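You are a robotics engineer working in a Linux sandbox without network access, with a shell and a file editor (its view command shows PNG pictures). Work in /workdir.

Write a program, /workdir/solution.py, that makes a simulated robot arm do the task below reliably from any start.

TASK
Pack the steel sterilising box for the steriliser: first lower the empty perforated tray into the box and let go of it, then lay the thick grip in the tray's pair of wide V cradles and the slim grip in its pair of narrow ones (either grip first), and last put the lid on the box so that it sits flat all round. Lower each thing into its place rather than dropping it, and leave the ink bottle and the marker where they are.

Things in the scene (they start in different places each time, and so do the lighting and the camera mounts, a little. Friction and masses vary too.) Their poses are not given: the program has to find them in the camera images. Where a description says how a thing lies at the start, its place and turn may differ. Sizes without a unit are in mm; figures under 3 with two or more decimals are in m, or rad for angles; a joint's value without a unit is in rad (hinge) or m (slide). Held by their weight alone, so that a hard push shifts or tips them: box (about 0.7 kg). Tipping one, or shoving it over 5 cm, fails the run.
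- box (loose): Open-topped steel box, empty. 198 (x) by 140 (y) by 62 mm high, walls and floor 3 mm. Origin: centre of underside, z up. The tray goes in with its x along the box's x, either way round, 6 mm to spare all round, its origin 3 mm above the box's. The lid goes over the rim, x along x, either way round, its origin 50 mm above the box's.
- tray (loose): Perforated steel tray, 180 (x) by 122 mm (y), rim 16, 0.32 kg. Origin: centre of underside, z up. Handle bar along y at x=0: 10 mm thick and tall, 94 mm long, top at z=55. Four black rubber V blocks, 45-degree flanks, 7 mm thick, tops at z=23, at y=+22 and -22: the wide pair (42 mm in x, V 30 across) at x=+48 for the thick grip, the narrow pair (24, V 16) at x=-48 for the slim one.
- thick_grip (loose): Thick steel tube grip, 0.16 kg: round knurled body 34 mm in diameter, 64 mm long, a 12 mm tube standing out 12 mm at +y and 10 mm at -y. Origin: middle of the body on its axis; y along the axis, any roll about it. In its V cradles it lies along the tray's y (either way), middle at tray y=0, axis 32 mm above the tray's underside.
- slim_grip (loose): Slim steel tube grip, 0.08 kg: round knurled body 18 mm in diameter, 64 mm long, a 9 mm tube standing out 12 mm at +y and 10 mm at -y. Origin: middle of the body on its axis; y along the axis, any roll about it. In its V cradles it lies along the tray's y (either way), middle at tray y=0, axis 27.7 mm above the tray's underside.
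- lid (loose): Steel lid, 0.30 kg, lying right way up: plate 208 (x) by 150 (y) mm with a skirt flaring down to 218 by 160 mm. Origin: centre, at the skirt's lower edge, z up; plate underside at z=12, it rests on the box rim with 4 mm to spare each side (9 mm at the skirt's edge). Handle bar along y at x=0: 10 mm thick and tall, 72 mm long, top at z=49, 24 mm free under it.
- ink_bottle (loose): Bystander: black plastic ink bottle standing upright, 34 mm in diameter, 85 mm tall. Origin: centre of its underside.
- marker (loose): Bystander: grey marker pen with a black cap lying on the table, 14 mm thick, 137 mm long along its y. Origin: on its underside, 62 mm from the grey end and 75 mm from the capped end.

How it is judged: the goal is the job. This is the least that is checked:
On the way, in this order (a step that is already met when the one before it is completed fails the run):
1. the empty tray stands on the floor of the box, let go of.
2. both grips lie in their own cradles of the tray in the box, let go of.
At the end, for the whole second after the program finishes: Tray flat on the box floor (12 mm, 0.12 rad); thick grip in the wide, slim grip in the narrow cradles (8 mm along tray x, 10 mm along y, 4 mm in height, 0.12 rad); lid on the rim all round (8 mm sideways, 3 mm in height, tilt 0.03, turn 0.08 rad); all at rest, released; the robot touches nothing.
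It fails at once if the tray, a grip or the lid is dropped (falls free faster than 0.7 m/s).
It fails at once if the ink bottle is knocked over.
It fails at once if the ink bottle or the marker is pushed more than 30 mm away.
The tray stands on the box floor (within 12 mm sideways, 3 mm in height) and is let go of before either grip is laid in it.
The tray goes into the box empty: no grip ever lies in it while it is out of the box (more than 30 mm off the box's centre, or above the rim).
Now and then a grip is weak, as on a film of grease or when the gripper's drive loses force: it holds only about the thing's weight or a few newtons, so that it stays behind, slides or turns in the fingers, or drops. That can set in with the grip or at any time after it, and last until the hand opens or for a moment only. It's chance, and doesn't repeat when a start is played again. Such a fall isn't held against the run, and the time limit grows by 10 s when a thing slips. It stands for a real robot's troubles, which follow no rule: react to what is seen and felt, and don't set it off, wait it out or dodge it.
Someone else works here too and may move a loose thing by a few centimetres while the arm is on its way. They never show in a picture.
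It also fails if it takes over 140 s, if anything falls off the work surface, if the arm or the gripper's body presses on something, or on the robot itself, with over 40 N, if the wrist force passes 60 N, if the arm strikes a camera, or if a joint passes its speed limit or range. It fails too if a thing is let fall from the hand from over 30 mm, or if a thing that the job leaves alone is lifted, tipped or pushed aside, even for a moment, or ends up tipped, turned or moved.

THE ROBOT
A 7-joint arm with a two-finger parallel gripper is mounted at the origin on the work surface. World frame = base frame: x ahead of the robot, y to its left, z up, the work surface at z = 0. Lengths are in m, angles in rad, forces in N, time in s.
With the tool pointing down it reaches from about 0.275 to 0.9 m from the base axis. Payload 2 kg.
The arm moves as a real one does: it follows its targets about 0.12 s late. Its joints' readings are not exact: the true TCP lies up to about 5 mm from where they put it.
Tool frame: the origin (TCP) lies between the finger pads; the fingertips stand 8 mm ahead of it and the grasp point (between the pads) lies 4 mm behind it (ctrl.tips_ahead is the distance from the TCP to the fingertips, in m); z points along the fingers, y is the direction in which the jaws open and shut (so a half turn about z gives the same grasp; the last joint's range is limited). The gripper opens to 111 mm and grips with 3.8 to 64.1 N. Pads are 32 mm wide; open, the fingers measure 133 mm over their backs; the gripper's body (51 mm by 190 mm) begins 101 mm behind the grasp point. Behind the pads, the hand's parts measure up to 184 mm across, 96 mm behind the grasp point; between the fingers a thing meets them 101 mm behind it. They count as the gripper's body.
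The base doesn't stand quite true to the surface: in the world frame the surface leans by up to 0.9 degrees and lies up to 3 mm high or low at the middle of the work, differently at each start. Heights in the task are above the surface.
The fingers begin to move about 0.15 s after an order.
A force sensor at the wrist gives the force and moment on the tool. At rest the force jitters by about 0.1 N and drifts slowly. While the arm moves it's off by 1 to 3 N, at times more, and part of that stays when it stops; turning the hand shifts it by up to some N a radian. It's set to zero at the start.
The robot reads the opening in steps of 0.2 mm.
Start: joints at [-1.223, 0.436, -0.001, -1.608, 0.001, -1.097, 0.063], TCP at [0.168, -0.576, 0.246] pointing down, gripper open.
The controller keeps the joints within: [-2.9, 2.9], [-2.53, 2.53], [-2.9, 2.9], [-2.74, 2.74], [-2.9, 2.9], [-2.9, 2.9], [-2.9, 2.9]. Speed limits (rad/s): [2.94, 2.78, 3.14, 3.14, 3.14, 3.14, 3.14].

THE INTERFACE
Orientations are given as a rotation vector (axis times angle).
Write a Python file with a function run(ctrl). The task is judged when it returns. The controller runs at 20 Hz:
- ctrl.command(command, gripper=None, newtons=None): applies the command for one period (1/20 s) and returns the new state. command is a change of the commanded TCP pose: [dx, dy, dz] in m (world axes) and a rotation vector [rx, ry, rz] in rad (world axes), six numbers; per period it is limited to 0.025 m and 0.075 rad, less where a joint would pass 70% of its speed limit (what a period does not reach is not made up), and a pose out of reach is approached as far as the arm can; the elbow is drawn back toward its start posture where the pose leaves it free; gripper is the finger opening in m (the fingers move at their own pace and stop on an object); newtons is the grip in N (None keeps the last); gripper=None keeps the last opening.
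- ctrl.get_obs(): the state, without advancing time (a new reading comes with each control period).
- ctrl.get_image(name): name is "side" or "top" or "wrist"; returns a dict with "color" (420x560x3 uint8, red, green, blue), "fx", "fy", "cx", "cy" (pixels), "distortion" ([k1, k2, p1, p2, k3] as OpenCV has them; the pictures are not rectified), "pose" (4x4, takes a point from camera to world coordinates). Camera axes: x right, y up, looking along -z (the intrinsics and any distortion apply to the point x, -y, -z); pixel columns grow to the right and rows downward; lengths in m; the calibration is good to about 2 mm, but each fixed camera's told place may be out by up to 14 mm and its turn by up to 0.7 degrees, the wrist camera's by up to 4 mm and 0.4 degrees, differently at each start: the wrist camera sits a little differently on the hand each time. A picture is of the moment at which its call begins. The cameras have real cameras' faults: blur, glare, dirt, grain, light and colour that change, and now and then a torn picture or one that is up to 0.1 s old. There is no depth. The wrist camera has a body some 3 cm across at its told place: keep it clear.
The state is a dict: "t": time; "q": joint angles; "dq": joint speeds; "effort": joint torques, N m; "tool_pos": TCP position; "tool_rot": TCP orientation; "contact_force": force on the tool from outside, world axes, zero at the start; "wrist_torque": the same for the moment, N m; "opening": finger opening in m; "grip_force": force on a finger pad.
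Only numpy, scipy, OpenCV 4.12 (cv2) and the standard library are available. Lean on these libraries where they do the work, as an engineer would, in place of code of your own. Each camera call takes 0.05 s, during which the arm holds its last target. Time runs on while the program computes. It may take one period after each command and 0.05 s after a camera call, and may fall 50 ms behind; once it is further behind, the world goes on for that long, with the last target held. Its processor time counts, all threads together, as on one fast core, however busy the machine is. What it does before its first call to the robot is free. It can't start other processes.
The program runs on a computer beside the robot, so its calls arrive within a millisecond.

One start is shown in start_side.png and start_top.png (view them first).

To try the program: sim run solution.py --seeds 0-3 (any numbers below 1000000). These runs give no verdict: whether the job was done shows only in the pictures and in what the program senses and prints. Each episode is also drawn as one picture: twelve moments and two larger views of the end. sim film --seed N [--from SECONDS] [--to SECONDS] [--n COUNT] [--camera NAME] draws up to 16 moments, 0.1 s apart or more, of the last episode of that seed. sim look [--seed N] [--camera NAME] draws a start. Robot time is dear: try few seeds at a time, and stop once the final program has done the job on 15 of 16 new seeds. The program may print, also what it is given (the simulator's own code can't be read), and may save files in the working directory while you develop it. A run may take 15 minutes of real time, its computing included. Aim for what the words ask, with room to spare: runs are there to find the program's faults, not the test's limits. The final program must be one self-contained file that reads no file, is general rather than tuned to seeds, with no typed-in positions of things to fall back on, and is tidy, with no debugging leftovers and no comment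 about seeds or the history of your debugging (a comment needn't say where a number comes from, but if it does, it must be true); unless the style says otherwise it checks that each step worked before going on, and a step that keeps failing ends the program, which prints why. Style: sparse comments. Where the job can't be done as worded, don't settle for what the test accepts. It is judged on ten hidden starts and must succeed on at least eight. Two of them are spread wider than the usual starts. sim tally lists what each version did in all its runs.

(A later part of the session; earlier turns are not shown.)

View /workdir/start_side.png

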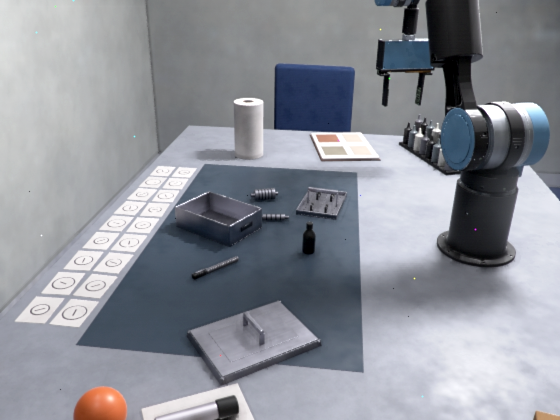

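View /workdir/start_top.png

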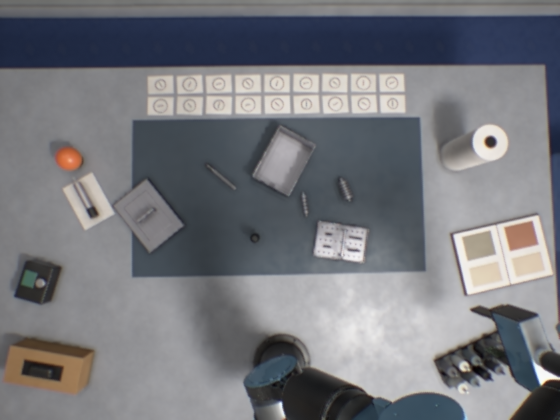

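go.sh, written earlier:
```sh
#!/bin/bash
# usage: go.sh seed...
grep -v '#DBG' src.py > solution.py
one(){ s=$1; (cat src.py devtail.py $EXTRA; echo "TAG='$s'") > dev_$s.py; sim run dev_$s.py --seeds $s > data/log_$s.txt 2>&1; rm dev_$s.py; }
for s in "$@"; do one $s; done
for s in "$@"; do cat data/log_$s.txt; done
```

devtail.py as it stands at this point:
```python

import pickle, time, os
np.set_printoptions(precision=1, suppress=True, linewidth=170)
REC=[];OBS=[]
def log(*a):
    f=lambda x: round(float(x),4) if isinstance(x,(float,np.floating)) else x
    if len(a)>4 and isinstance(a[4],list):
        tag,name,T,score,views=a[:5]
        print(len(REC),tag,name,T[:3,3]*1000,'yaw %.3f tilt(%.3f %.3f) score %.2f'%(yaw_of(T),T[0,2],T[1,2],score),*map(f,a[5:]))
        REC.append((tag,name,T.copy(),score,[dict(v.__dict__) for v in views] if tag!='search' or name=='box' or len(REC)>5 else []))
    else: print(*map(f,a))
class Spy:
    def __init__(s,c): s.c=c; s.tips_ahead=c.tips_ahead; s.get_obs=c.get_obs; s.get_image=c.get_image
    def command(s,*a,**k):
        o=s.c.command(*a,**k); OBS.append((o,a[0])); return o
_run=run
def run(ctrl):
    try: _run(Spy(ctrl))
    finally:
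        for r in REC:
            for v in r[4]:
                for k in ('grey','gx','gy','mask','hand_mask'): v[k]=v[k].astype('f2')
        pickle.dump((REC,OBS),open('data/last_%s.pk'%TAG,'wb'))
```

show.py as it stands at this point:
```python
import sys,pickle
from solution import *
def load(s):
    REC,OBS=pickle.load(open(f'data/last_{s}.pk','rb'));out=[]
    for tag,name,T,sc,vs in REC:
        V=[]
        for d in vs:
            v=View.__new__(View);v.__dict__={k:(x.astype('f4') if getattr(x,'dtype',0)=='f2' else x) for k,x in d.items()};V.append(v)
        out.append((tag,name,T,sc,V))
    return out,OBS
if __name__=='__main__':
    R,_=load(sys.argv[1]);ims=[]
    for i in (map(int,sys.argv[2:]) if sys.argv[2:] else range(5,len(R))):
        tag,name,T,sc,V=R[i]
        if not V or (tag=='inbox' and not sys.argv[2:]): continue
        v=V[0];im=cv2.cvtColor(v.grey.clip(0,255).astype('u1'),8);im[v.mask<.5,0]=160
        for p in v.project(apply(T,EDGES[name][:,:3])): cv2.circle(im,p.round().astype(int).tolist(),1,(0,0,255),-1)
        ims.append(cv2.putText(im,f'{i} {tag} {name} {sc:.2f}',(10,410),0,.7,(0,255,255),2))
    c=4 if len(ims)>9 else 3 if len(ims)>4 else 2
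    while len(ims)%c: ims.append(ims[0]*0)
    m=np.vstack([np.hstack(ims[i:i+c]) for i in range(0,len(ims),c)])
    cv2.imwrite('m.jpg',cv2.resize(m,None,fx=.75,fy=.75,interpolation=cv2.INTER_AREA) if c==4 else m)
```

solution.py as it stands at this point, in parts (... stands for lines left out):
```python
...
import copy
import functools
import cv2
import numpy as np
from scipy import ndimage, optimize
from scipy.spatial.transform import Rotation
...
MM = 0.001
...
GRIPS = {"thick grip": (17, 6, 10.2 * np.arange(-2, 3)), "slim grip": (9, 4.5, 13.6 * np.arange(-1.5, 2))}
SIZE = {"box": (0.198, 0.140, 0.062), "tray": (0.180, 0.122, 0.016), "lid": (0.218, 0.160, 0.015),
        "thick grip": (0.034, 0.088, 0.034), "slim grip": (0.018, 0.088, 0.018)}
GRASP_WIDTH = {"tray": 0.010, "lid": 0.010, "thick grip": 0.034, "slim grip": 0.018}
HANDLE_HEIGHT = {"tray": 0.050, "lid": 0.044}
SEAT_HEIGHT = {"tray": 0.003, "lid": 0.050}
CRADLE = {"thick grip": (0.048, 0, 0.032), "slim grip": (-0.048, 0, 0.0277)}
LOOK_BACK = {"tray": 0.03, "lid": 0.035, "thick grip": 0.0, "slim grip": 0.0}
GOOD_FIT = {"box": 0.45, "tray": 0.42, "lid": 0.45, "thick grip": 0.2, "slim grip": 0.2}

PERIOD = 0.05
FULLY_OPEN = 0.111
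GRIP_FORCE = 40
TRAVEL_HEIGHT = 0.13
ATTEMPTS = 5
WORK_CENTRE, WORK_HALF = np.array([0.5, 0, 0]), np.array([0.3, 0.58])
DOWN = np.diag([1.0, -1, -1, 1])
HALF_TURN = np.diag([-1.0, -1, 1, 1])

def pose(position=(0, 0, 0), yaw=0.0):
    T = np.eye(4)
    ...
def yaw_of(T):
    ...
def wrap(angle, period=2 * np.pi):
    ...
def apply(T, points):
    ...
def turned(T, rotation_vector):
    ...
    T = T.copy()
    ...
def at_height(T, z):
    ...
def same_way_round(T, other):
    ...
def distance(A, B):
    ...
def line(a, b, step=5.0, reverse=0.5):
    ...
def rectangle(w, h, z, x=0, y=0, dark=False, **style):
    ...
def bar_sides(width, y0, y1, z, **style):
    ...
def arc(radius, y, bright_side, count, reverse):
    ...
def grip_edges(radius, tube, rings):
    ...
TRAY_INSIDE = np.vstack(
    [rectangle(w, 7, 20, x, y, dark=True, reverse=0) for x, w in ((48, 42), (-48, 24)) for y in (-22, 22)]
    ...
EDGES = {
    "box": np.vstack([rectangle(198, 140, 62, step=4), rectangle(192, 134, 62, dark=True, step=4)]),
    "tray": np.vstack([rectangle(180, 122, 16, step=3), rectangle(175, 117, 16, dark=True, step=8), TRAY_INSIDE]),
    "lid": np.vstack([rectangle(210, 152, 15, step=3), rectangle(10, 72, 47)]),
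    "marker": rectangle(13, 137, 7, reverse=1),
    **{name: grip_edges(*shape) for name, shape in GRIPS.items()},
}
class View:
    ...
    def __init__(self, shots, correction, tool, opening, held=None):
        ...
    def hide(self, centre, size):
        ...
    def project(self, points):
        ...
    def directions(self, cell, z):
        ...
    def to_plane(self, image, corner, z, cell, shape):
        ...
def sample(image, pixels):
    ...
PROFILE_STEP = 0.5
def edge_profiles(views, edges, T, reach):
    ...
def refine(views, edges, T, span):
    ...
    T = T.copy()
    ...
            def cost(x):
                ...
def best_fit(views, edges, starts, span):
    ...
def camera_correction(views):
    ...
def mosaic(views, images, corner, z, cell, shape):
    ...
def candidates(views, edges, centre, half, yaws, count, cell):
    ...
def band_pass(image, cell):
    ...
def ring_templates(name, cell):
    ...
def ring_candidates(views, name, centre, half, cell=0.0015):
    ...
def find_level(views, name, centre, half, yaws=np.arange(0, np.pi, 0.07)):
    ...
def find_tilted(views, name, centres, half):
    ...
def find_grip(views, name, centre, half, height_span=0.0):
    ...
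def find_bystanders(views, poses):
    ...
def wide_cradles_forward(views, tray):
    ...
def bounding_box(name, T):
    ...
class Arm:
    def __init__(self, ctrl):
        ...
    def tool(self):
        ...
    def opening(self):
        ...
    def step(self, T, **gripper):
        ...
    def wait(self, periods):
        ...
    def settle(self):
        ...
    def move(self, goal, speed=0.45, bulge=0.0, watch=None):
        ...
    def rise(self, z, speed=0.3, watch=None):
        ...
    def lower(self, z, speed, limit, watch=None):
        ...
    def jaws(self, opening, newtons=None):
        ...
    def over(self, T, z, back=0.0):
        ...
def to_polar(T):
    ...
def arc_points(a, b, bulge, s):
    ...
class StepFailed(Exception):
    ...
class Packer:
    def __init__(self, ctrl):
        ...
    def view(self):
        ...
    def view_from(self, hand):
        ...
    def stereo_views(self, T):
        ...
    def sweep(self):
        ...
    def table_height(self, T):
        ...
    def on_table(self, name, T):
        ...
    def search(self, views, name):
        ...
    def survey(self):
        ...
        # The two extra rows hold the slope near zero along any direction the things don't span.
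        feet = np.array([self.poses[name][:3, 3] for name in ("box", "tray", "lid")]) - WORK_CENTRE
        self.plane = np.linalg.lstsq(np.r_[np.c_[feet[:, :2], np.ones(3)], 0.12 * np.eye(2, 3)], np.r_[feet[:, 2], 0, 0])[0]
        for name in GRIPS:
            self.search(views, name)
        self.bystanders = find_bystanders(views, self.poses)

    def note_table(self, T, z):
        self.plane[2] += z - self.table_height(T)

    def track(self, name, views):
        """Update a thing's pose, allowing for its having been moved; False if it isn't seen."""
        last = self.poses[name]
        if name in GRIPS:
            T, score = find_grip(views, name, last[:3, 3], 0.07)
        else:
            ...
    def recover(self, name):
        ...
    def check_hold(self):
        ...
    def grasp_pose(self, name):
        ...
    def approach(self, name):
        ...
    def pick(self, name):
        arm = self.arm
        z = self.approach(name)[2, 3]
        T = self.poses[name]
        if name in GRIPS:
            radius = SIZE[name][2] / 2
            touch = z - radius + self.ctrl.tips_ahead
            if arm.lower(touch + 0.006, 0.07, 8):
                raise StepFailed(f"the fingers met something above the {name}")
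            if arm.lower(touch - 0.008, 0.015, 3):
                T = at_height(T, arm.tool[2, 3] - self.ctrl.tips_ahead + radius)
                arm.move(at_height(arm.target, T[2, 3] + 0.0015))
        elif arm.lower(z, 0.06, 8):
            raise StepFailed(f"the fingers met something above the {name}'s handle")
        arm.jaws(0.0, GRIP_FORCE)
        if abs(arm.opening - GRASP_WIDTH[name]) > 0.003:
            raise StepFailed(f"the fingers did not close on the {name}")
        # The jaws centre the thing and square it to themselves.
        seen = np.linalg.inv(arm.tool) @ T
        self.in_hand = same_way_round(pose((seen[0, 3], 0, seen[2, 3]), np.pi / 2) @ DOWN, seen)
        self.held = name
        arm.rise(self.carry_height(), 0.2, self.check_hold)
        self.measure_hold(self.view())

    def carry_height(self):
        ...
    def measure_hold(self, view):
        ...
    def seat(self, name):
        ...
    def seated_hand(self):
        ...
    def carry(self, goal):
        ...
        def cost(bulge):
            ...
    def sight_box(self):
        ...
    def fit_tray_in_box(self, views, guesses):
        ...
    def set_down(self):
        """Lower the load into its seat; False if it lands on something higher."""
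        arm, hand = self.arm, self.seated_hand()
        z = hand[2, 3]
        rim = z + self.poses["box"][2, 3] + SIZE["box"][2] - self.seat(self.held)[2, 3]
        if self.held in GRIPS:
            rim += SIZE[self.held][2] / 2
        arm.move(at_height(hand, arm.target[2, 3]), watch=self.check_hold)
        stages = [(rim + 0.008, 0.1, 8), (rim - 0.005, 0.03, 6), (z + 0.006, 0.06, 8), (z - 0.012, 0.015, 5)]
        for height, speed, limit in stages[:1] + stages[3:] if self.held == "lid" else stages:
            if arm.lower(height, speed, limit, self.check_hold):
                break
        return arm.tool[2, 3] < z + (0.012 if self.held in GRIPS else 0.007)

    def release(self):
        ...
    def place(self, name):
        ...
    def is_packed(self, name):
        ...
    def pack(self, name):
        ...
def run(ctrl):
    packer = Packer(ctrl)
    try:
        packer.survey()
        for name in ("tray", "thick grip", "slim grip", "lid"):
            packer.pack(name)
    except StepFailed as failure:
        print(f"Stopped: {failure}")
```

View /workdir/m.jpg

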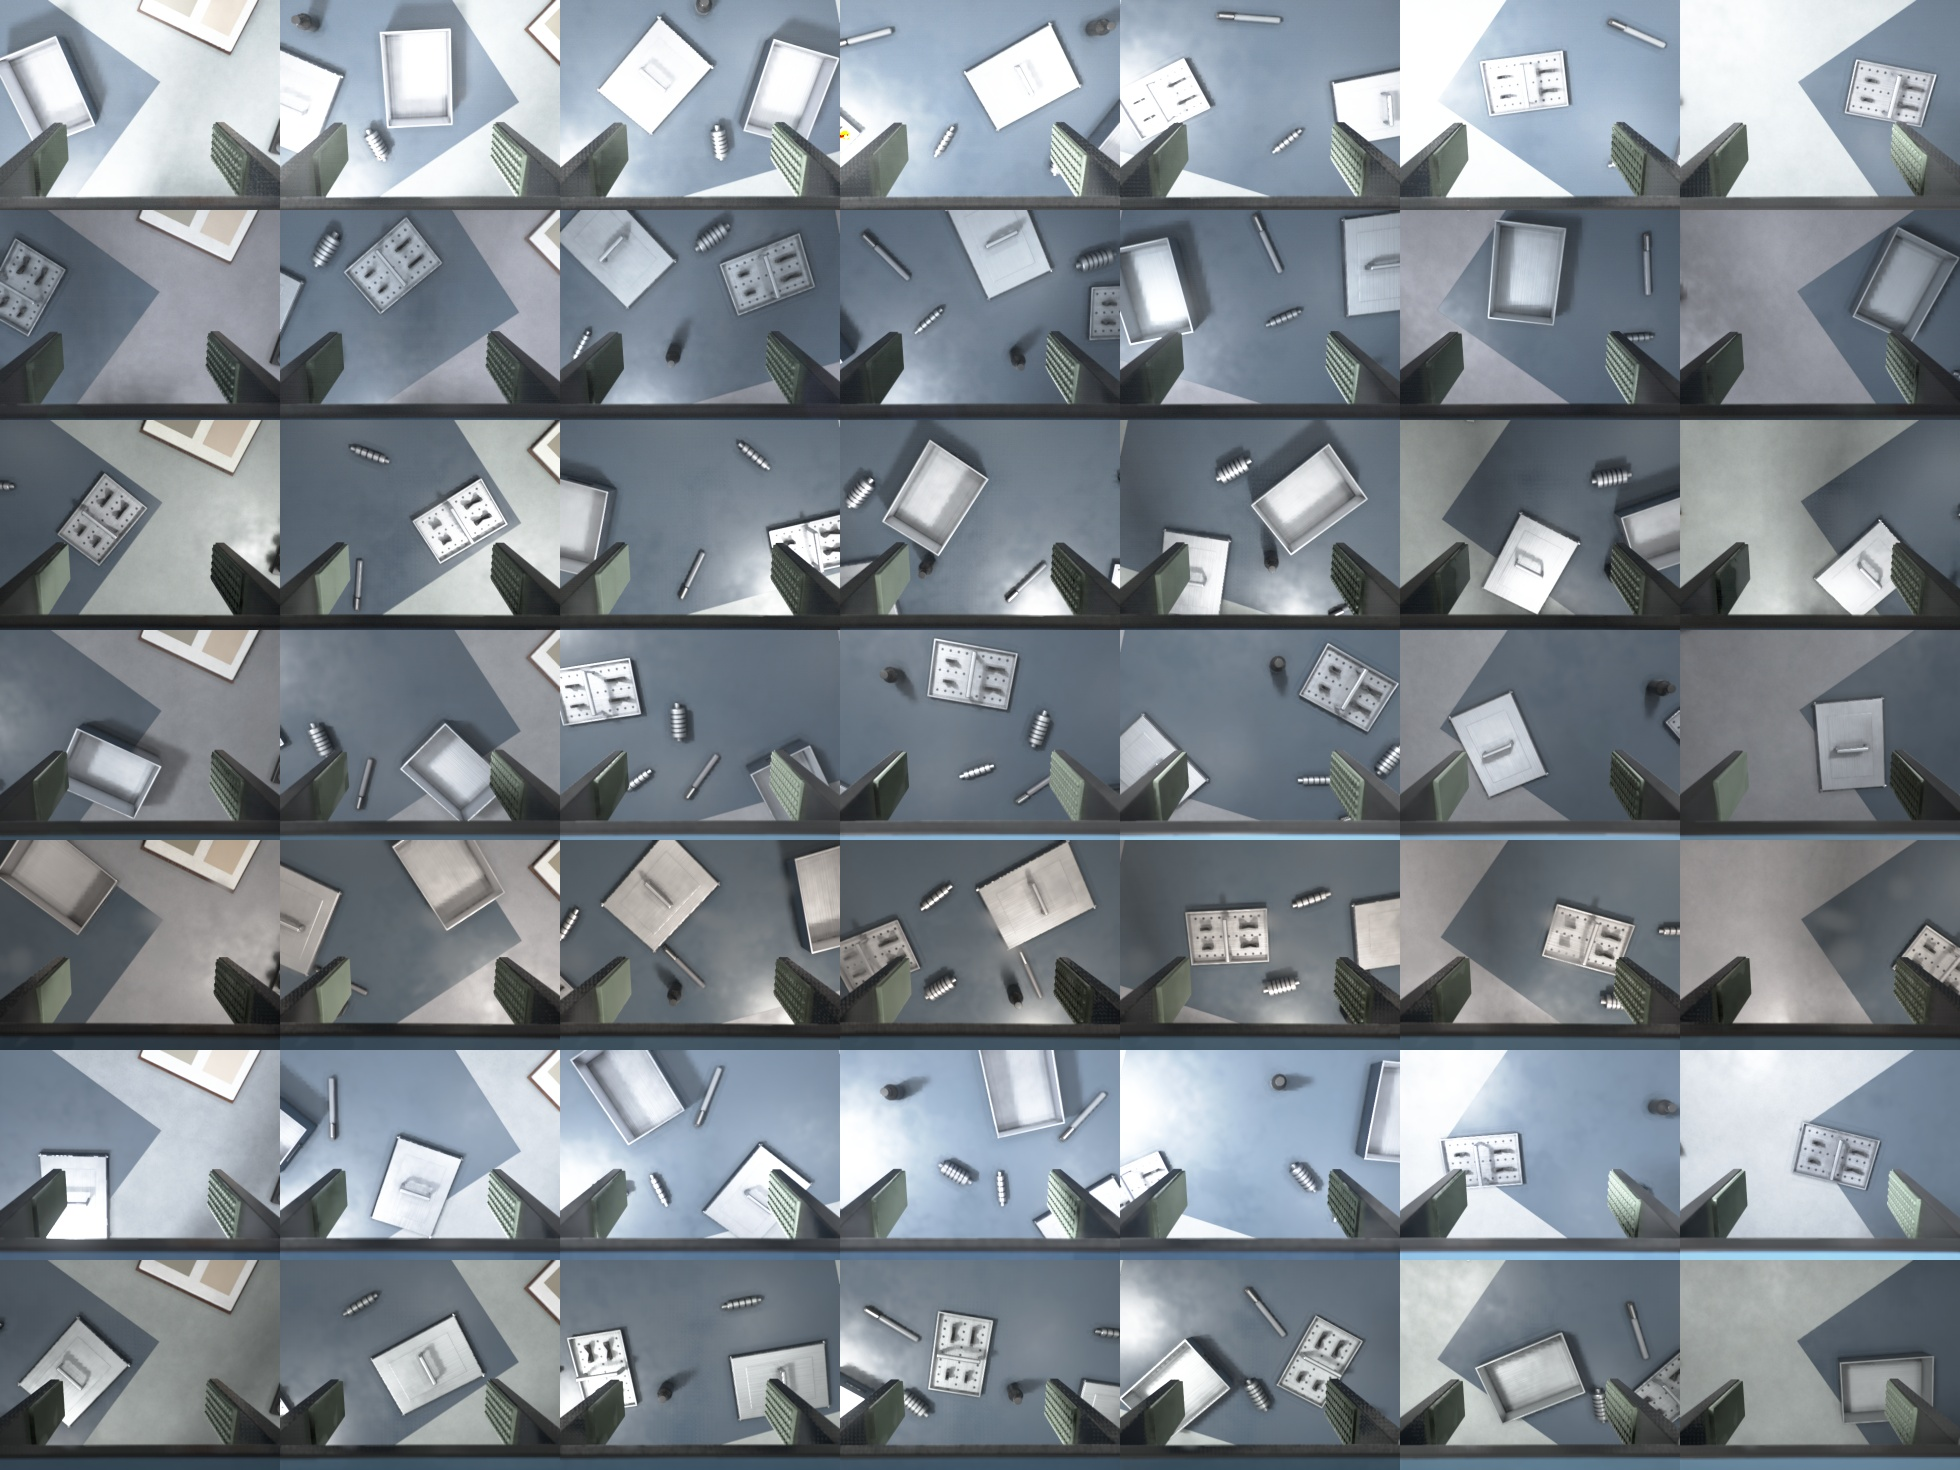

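View /workdir/pics/film_9_1.png

```bash
cd /workdir; python3 - <<'E'
s=open('devtail.py').read()
s=s.replace("for k in ('grey','gx','gy','mask','hand_mask'): v[k]=v[k].astype('f2')","""v['grey']=v['grey'].astype('f2'); del v['gx'],v['gy']
                for k in ('mask','hand_mask'): v[k]=np.packbits(v[k]>.5,axis=1)""")
open('devtail.py','w').write(s)
s=open('show.py').read()
s=s.replace(";V.append(v)",""";V.append(v)
            v.mask,v.hand_mask=[np.unpackbits(m,axis=1).astype('f4') for m in (v.mask,v.hand_mask)]
            gx=cv2.Scharr(v.grey,cv2.CV_32F,1,0,scale=1/32);gy=cv2.Scharr(v.grey,cv2.CV_32F,0,1,scale=1/32);z=np.hypot(gx,gy);z=z+3+2*np.median(z[::4,::4]);v.gx,v.gy=gx/z,gy/z""")
open('show.py','w').write(s)
s=open('src.py').read()
s=s.replace('GRIP_FORCE = 40','GRIP_FORCE = 25')
s=s.replace('''    def note_table(self, T, z):
        log('   table error', (z - self.table_height(T)) * 1000) #DBG
        self.plane[2] += z - self.table_height(T)
''','''    def relevel(self):
        """Shift the table, and the grips on it, to the height at which the box stands seen from close by."""
        shift = self.poses["box"][2, 3] - self.table_height(self.poses["box"])
        log('   table error', shift * 1000) #DBG
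        self.plane[2] += shift
        for name in GRIPS:
            self.poses[name][2, 3] += shift
''')
s=s.replace('''        for name in ("tray", "thick grip", "slim grip", "lid"):
''','''        packer.pack("tray")
        packer.relevel()
        for name in ("thick grip", "slim grip", "lid"):
''')
s=s.replace('touch + 0.006, 0.07, 8','touch + 0.005, 0.06, 8').replace('touch - 0.008, 0.015, 3','touch - 0.008, 0.008, 3')
s=s.replace('[(rim + 0.008, 0.1, 8), (rim - 0.005, 0.03, 6), (z + 0.006, 0.06, 8), (z - 0.012, 0.015, 5)]','[(rim + 0.006, 0.1, 8), (rim - 0.004, 0.02, 6), (z + 0.005, 0.06, 8), (z - 0.012, 0.008, 5)]')
s=s.replace('''        for height, speed, limit in stages[:1] + stages[3:] if self.held == "lid" else stages:
''','''        if self.held == "lid":
            stages[1:3] = [(z + 0.004, 0.02, 6)]
        for height, speed, limit in stages:
''')
open('src.py','w').write(s)
E
./go.sh 0 22; python3 show.py 0
```

View /workdir/m.jpg

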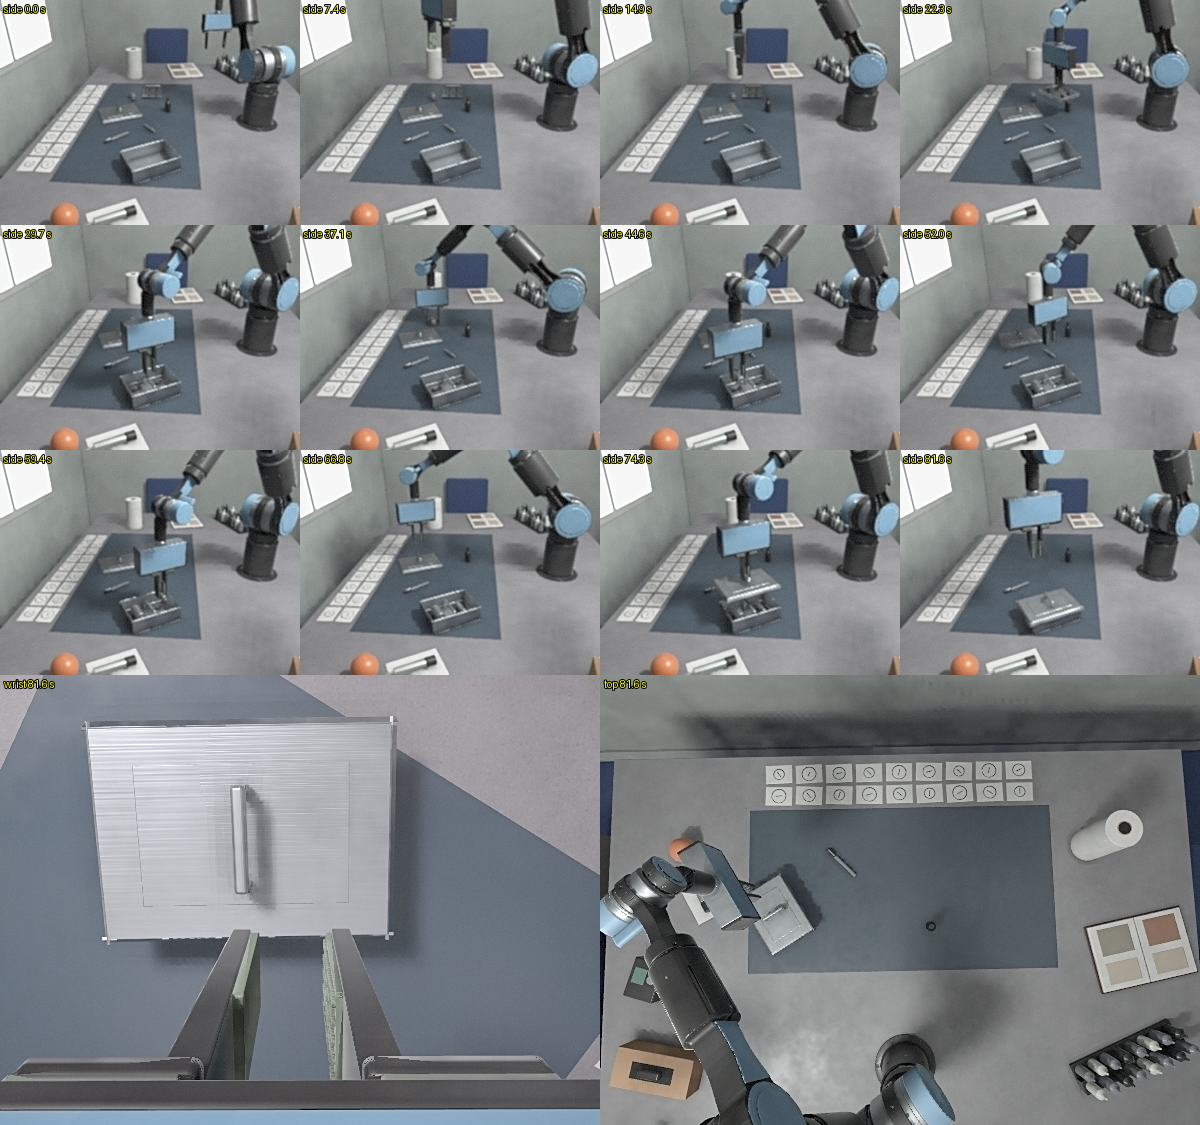

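```text
seed 0: ran (90.08 s, 7.67 s of it while the program computed)
  peaks (forces smoothed over 0.04 s; joint_speed as a share of its limit): {'wrist_N': 12.25, 'joint_speed': 0.36}
  printed:
    correction [ 0.1 -4.   2.4]
    0 search box [ 494.4 -367.2   -3.9] yaw 2.545 tilt(0.000 0.000) score 0.73
    1 search tray [465.6 382.6   1.3] yaw -0.799 tilt(0.000 0.000) score 0.58
    2 search lid [611.6 -99.7  -1. ] yaw 2.081 tilt(0.000 0.000) score 0.72
       flip evidence 11.6758
    3 search thick grip [ 425.8 -195.8   19.8] yaw 1.458 tilt(0.000 0.000) score 0.31
    4 search slim grip [458.1  80.9  -3.1] yaw 1.167 tilt(0.000 0.000) score 0.30
    5 track tray [465.6 382.3   5.7] yaw -0.803 tilt(0.000 0.000) score 0.74 13.4667 [-0.1 -0.3  4.4]
    6 track tray [465.3 382.1   5.1] yaw -0.804 tilt(0.000 0.000) score 0.71 14.9167 [-0.3 -0.1 -0.6]
       closed 16.7667 0.01 24.9982 [-1.2 -0.9 -3.5]
    7 hold tray [ 0.4 -0.3 47.7] yaw 1.575 tilt(-0.011 0.011) score 0.64 18.1167 [-0.1 -0.3  0.3] 0.01 24.9981
    8 hold tray [ 0.6 -0.  47.6] yaw 1.574 tilt(-0.013 0.010) score 0.64 21.8917 [ 0.2  0.3 -0.1] 0.01 24.9981
    9 track box [ 492.7 -366.9   -1.6] yaw 2.543 tilt(0.000 0.000) score 0.66 21.8917 [-1.6  0.3  2.4]
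       contact 26.6167 0.0493 [-0.7  1.1 10.4]
       seat error [-0.  -0.3  0.2]
    10 track box [ 492.8 -367.1   -1.5] yaw 2.545 tilt(0.000 0.000) score 0.74 28.7167 [ 0.1 -0.2  0. ]
    11 inbox tray [ 491.6 -367.4    1.5] yaw -0.595 tilt(0.000 0.000) score 0.71 [0.8 1.  3. ]
       flip evidence 7.1987
    28.7 s: the tray is in place
       table error 2.0168
    12 track thick grip [ 422.5 -202.6   16.4] yaw 1.570 tilt(0.000 0.000) score 0.37 30.9667 [-3.3 -6.8  0. ]
    13 track thick grip [ 422.5 -202.6   16.4] yaw 0.000 tilt(0.000 0.000) score 0.00 32.4917 [0. 0. 0.]
    14 track thick grip [ 422.7 -201.5   16.4] yaw 1.559 tilt(0.000 0.000) score 0.32 33.5417 [0.2 1.1 0. ]
    15 track thick grip [ 422.7 -201.5   16.4] yaw 0.000 tilt(0.000 0.000) score 0.00 34.8833 [0. 0. 0.]
    16 track thick grip [ 422.7 -201.7   16.4] yaw 1.552 tilt(0.000 0.000) score 0.31 35.9333 [ 0.  -0.2  0. ]
    17 track thick grip [ 422.7 -201.7   16.4] yaw 0.000 tilt(0.000 0.000) score 0.00 37.2167 [0. 0. 0.]
    18 track thick grip [ 422.7 -201.8   16.4] yaw 1.563 tilt(0.000 0.000) score 0.31 38.2667 [-0.  -0.1  0. ]
    19 track thick grip [ 422.7 -201.8   16.4] yaw 0.000 tilt(0.000 0.000) score 0.00 39.5417 [0. 0. 0.]
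    39.5 s: the thick grip does not keep still
    20 recover thick grip [ 422.8 -197.5   15.4] yaw 1.412 tilt(0.000 0.000) score 0.47 43.0417
    21 track thick grip [ 422.6 -201.3   15.4] yaw 1.546 tilt(0.000 0.000) score 0.32 45.0 [-0.2 -3.8  0. ]
    22 track thick grip [ 422.6 -201.3   15.4] yaw 0.000 tilt(0.000 0.000) score 0.00 46.525 [0. 0. 0.]
    23 track thick grip [ 422.6 -201.3   15.4] yaw 0.000 tilt(0.000 0.000) score 0.00 47.575 [0. 0. 0.]
    47.6 s: the thick grip is not where it was
    24 recover thick grip [ 422.7 -197.6   14. ] yaw 1.414 tilt(0.000 0.000) score 0.48 50.825
    25 track thick grip [ 422.1 -201.4   14. ] yaw 1.544 tilt(0.000 0.000) score 0.31 52.8167 [-0.6 -3.8  0. ]
    26 track thick grip [ 422.1 -201.4   14. ] yaw 0.000 tilt(0.000 0.000) score 0.00 54.35 [0. 0. 0.]
    27 track thick grip [ 422.1 -201.9   14. ] yaw 1.558 tilt(0.000 0.000) score 0.31 55.4 [-0.  -0.4  0. ]
    28 track thick grip [ 422.1 -201.9   14. ] yaw 0.000 tilt(0.000 0.000) score 0.00 56.6833 [0. 0. 0.]
    29 track thick grip [ 422.2 -202.1   14. ] yaw 1.566 tilt(0.000 0.000) score 0.31 57.7333 [ 0.1 -0.3  0. ]
    30 track thick grip [ 422.2 -202.1   14. ] yaw 0.000 tilt(0.000 0.000) score 0.00 59.0167 [0. 0. 0.]
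    31 track thick grip [ 422.2 -202.1   14. ] yaw 0.000 tilt(0.000 0.000) score 0.00 60.0667 [0. 0. 0.]
    60.1 s: the thick grip is not where it was
    32 recover thick grip [ 422.6 -197.7   13.3] yaw 1.412 tilt(0.000 0.000) score 0.47 63.3667
    33 track thick grip [ 421.9 -201.5   13.3] yaw 1.556 tilt(0.000 0.000) score 0.32 65.3417 [-0.7 -3.8  0. ]
    34 track thick grip [ 421.9 -201.5   13.3] yaw 0.000 tilt(0.000 0.000) score 0.00 66.8667 [0. 0. 0.]
    35 track thick grip [ 421.9 -201.7   13.3] yaw 1.560 tilt(0.000 0.000) score 0.31 67.9167 [-0.  -0.2  0. ]
    36 track thick grip [ 421.9 -201.7   13.3] yaw 0.000 tilt(0.000 0.000) score 0.00 69.2083 [0. 0. 0.]
    37 track thick grip [ 421.9 -201.9   13.3] yaw 1.560 tilt(0.000 0.000) score 0.31 70.2583 [-0.  -0.1  0. ]
    38 track thick grip [ 421.9 -201.9   13.3] yaw 0.000 tilt(0.000 0.000) score 0.00 71.5333 [0. 0. 0.]
    39 track thick grip [ 422.  -202.    13.3] yaw 1.565 tilt(0.000 0.000) score 0.32 72.5833 [ 0.1 -0.1  0. ]
    40 track thick grip [ 422.  -202.    13.3] yaw 0.000 tilt(0.000 0.000) score 0.00 73.8583 [0. 0. 0.]
    73.9 s: the thick grip does not keep still
    41 recover thick grip [ 422.6 -197.9   13. ] yaw 1.419 tilt(0.000 0.000) score 0.48 77.3583
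    42 track thick grip [ 421.9 -201.7   13. ] yaw 1.559 tilt(0.000 0.000) score 0.32 79.2583 [-0.7 -3.8  0. ]
    43 track thick grip [ 421.9 -201.7   13. ] yaw 0.000 tilt(0.000 0.000) score 0.00 80.775 [0. 0. 0.]
    44 track thick grip [ 421.8 -201.8   13. ] yaw 1.558 tilt(0.000 0.000) score 0.32 81.825 [-0.  -0.1  0. ]
    45 track thick grip [ 421.8 -201.8   13. ] yaw 0.000 tilt(0.000 0.000) score 0.00 83.0917 [0. 0. 0.]
    46 track thick grip [ 421.9 -202.    13. ] yaw 1.566 tilt(0.000 0.000) score 0.32 84.1417 [ 0.  -0.1  0. ]
    47 track thick grip [ 421.9 -202.    13. ] yaw 0.000 tilt(0.000 0.000) score 0.00 85.425 [0. 0. 0.]
    48 track thick grip [ 421.8 -202.1   13. ] yaw 1.566 tilt(0.000 0.000) score 0.31 86.475 [-0.  -0.1  0. ]
    49 track thick grip [ 421.8 -202.1   13. ] yaw 0.000 tilt(0.000 0.000) score 0.00 87.7583 [0. 0. 0.]
    87.8 s: the thick grip does not keep still
    Stopped: the thick grip is not in place after 5 attempts
seed 0 drawn, picture: /workdir/pics/film_10_0.png
1 run
seed 22: ran (105.12 s, 6.72 s of it while the program computed)
  peaks (forces smoothed over 0.04 s; joint_speed as a share of its limit): {'wrist_N': 28.23, 'joint_speed': 0.27}
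  printed:
    correction [ 0.4 -2.4  0.4]
    0 search box [ 328.3 -345.3   -2.3] yaw 0.169 tilt(0.000 0.000) score 0.77
    1 search tray [685.8  12.4  -8.2] yaw -1.736 tilt(0.000 0.000) score 0.67
    2 search lid [363.5 384.9 -11.7] yaw 1.030 tilt(0.000 0.000) score 0.83
       flip evidence 19.8211
    3 search thick grip [ 564.1 -140.7    7.4] yaw 1.295 tilt(0.000 0.000) score 0.33
    4 search slim grip [459.1   3.2  -1.5] yaw 0.331 tilt(0.000 0.000) score 0.45
    5 track tray [683.7  15.1  -2.8] yaw -1.748 tilt(0.000 0.000) score 0.76 14.7083 [-2.1  2.7  5.5]
    6 track tray [683.2  15.4  -3.2] yaw -1.747 tilt(0.000 0.000) score 0.73 16.15 [-0.4  0.2 -0.4]
       closed 17.9667 0.01 24.9959 [-0.1 -0.  -2.9]
    7 hold tray [-0.   0.1 47. ] yaw 1.574 tilt(0.000 -0.006) score 0.70 19.3667 [-0.5  0.1  0.2] 0.01 24.9966
    8 hold tray [-0.5 -0.1 47.5] yaw 1.574 tilt(-0.004 0.004) score 0.62 22.5833 [-0.5 -0.1  0.5] 0.01 24.9962
    9 track box [ 325.7 -344.8    1.5] yaw 0.172 tilt(0.000 0.000) score 0.49 22.5833 [-2.6  0.4  3.8]
       contact 27.45 0.0504 [-0.5  1.3  5.2]
       seat error [ 0.1 -0.3 -1.9]
    10 track box [ 326.2 -344.8   -0.2] yaw 0.167 tilt(0.000 0.000) score 0.80 29.65 [ 0.6  0.1 -1.7]
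    11 inbox tray [ 325.3 -347.3    2.8] yaw -2.968 tilt(0.000 0.000) score 0.64 [-1.3 -2.4  3. ]
       flip evidence 8.2823
    29.6 s: the tray is in place
       table error 2.3983
    12 track thick grip [ 563.9 -139.4   13.5] yaw 1.294 tilt(0.000 0.000) score 0.54 31.7917 [-0.2  1.3  0. ]
    13 track thick grip [ 563.5 -138.7   13.5] yaw 1.299 tilt(0.000 0.000) score 0.51 33.125 [-0.4  0.7  0. ]
       contact 35.5083 0.0078 [-2.   1.9 12.6]
       touch error 3.3307
       closed 36.3583 0.0336 24.9865 [-0.9  0.5  8.6]
    14 hold thick grip [0.1 0.  3. ] yaw -1.571 tilt(0.000 0.000) score 0.63 37.7583 [0.9 0.  0. ] 0.0336 24.9863
    15 hold thick grip [0.2 0.  3. ] yaw -1.571 tilt(0.000 0.000) score 0.57 39.7083 [0.1 0.  0. ] 0.0336 24.9866
    16 track box [ 326.  -345.1   -1.5] yaw 0.169 tilt(0.000 0.000) score 0.82 39.7083 [-0.2 -0.4 -1.3]
    17 inbox tray [ 325.5 -347.3    1.5] yaw -2.969 tilt(0.000 0.000) score 0.66 [-0.9 -2.   3. ]
       contact 43.5167 0.0405 [0.5 1.3 9. ]
       seat error [ 0.5 -0.5  4. ]
    18 track box [ 326.2 -344.8   -0.2] yaw 0.167 tilt(0.000 0.000) score 0.79 45.7167 [0.2 0.4 1.3]
    19 inbox tray [ 325.1 -346.8    2.8] yaw -2.977 tilt(0.000 0.000) score 0.49 [-1.4 -1.8  3. ]
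    20 verify thick grip [ 276.9 -355.8   34.8] yaw 0.201 tilt(0.000 0.000) score 0.44 [1.  0.9 0. ] 0.0361 0.0
    45.7 s: the thick grip is in place
    21 track slim grip [459.    2.6   4.1] yaw 0.331 tilt(0.000 0.000) score 0.47 47.85 [-0.1 -0.6  0. ]
    22 track slim grip [458.3   3.2   4.1] yaw 0.333 tilt(0.000 0.000) score 0.47 49.125 [-0.7  0.6  0. ]
       contact 51.45 0.0075 [-3.   3.8 34.5]
       touch error 4.4107
       closed 52.2 0.0175 24.9758 [-0.1 -0.4 -0.2]
    23 hold slim grip [0.8 0.  2.1] yaw -1.571 tilt(0.000 0.000) score 0.57 53.65 [0.9 0.  0. ] 0.0175 24.9763
    24 hold slim grip [0.6 0.  2.1] yaw -1.571 tilt(0.000 0.000) score 0.56 55.85 [-0.2  0.   0. ] 0.0175 24.976
    25 track box [ 326.9 -343.8   -0.3] yaw 0.168 tilt(0.000 0.000) score 0.81 55.85 [ 0.7  1.  -0.1]
    26 inbox tray [ 325.4 -346.4    2.7] yaw -2.965 tilt(0.000 0.000) score 0.42 [-2.  -2.3  3. ]
       contact 59.9333 0.0342 [1.5 1.3 7.7]
       seat error [ 0.6 -0.3  1.6]
    27 track box [ 326.2 -344.7   -0.2] yaw 0.167 tilt(0.000 0.000) score 0.80 62.2333 [-0.7 -1.   0.2]
    28 inbox tray [ 325.  -346.6    2.8] yaw -2.978 tilt(0.000 0.000) score 0.41 [-1.6 -1.7  3. ]
    29 verify slim grip [ 371.8 -339.7   30.5] yaw 0.174 tilt(0.000 0.000) score 0.49 [0.7 0.8 0. ] 0.0105 0.0
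    62.2 s: the slim grip is in place
    30 track lid [362.2 383.7  -5.4] yaw 1.034 tilt(0.000 0.000) score 0.69 65.7083 [-1.4 -1.2  6.3]
    31 track lid [361.1 384.1  -5.2] yaw 1.034 tilt(0.000 0.000) score 0.67 67.0833 [-1.1  0.4  0.2]
       closed 68.8417 0.01 24.9972 [-1.1 -0.9  4.9]
    32 hold lid [ 1.5 -0.7 43.2] yaw -1.567 tilt(-0.020 -0.029) score 0.62 70.2917 [ 1.6 -0.7  1.4] 0.01 24.9966
    33 hold lid [-0.9 -0.2 42. ] yaw -1.566 tilt(0.003 0.002) score 0.68 73.65 [-2.4  0.6 -1.1] 0.01 24.9969
    34 track box [ 325.3 -344.8    1.8] yaw 0.173 tilt(0.000 0.000) score 0.44 73.65 [-1.  -0.1  2. ]
    35 track box [ 324.  -345.2    4.1] yaw 0.166 tilt(0.000 0.000) score 0.56 77.85 [-2.2 -0.4  4.3]
    36 hold lid [-0.4 -0.4 42.3] yaw -1.566 tilt(-0.017 0.004) score 0.68 79.3167 [ 0.5 -0.2  0.3] 0.01 24.9967
    37 track box [ 326.9 -342.4    2.1] yaw 0.146 tilt(0.000 0.000) score 0.45 79.3167 [ 2.9  2.8 -2. ]
    38 track box [ 324.2 -345.1    4. ] yaw 0.165 tilt(0.000 0.000) score 0.53 83.475 [ 0.2  0.1 -0.1]
    39 hold lid [-0.7 -0.4 41.9] yaw -1.566 tilt(0.003 -0.001) score 0.68 84.9417 [-0.3 -0.1 -0.4] 0.01 24.9967
    40 track box [ 325.8 -344.7    1.8] yaw 0.171 tilt(0.000 0.000) score 0.45 84.9417 [ 1.5  0.3 -2.1]
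    41 track box [ 324.  -345.3    4.2] yaw 0.167 tilt(0.000 0.000) score 0.54 89.1833 [-0.3 -0.2  0.3]
    42 hold lid [-0.4 -0.2 42.3] yaw -1.566 tilt(-0.017 0.003) score 0.68 90.6333 [0.3 0.2 0.3] 0.01 24.9966
    43 track box [ 325.7 -344.8    1.7] yaw 0.173 tilt(0.000 0.000) score 0.44 90.6333 [ 1.7  0.5 -2.5]
    44 track box [ 324.3 -345.2    3.9] yaw 0.165 tilt(0.000 0.000) score 0.53 94.9 [ 0.3  0.1 -0.3]
    45 hold lid [-0.7 -0.4 41.9] yaw -1.566 tilt(0.003 -0.001) score 0.68 96.35 [-0.2 -0.2 -0.3] 0.01 24.9969
    46 track box [ 325.8 -344.8    1.8] yaw 0.171 tilt(0.000 0.000) score 0.45 96.35 [ 1.5  0.3 -2.1]
       contact 100.4167 0.0898 [-0.2  4.2 23.9]
       seat error [ 0.  -0.2 -3.9]
    47 verify lid [ 324.7 -347.8   47.7] yaw 0.170 tilt(-0.013 0.024) score 0.77 [-1.5 -2.8 -4.1] -0.0014 0.0273
    103.6 s: the lid is in place
seed 22 drawn, picture: /workdir/pics/film_11_22.png
1 run
```

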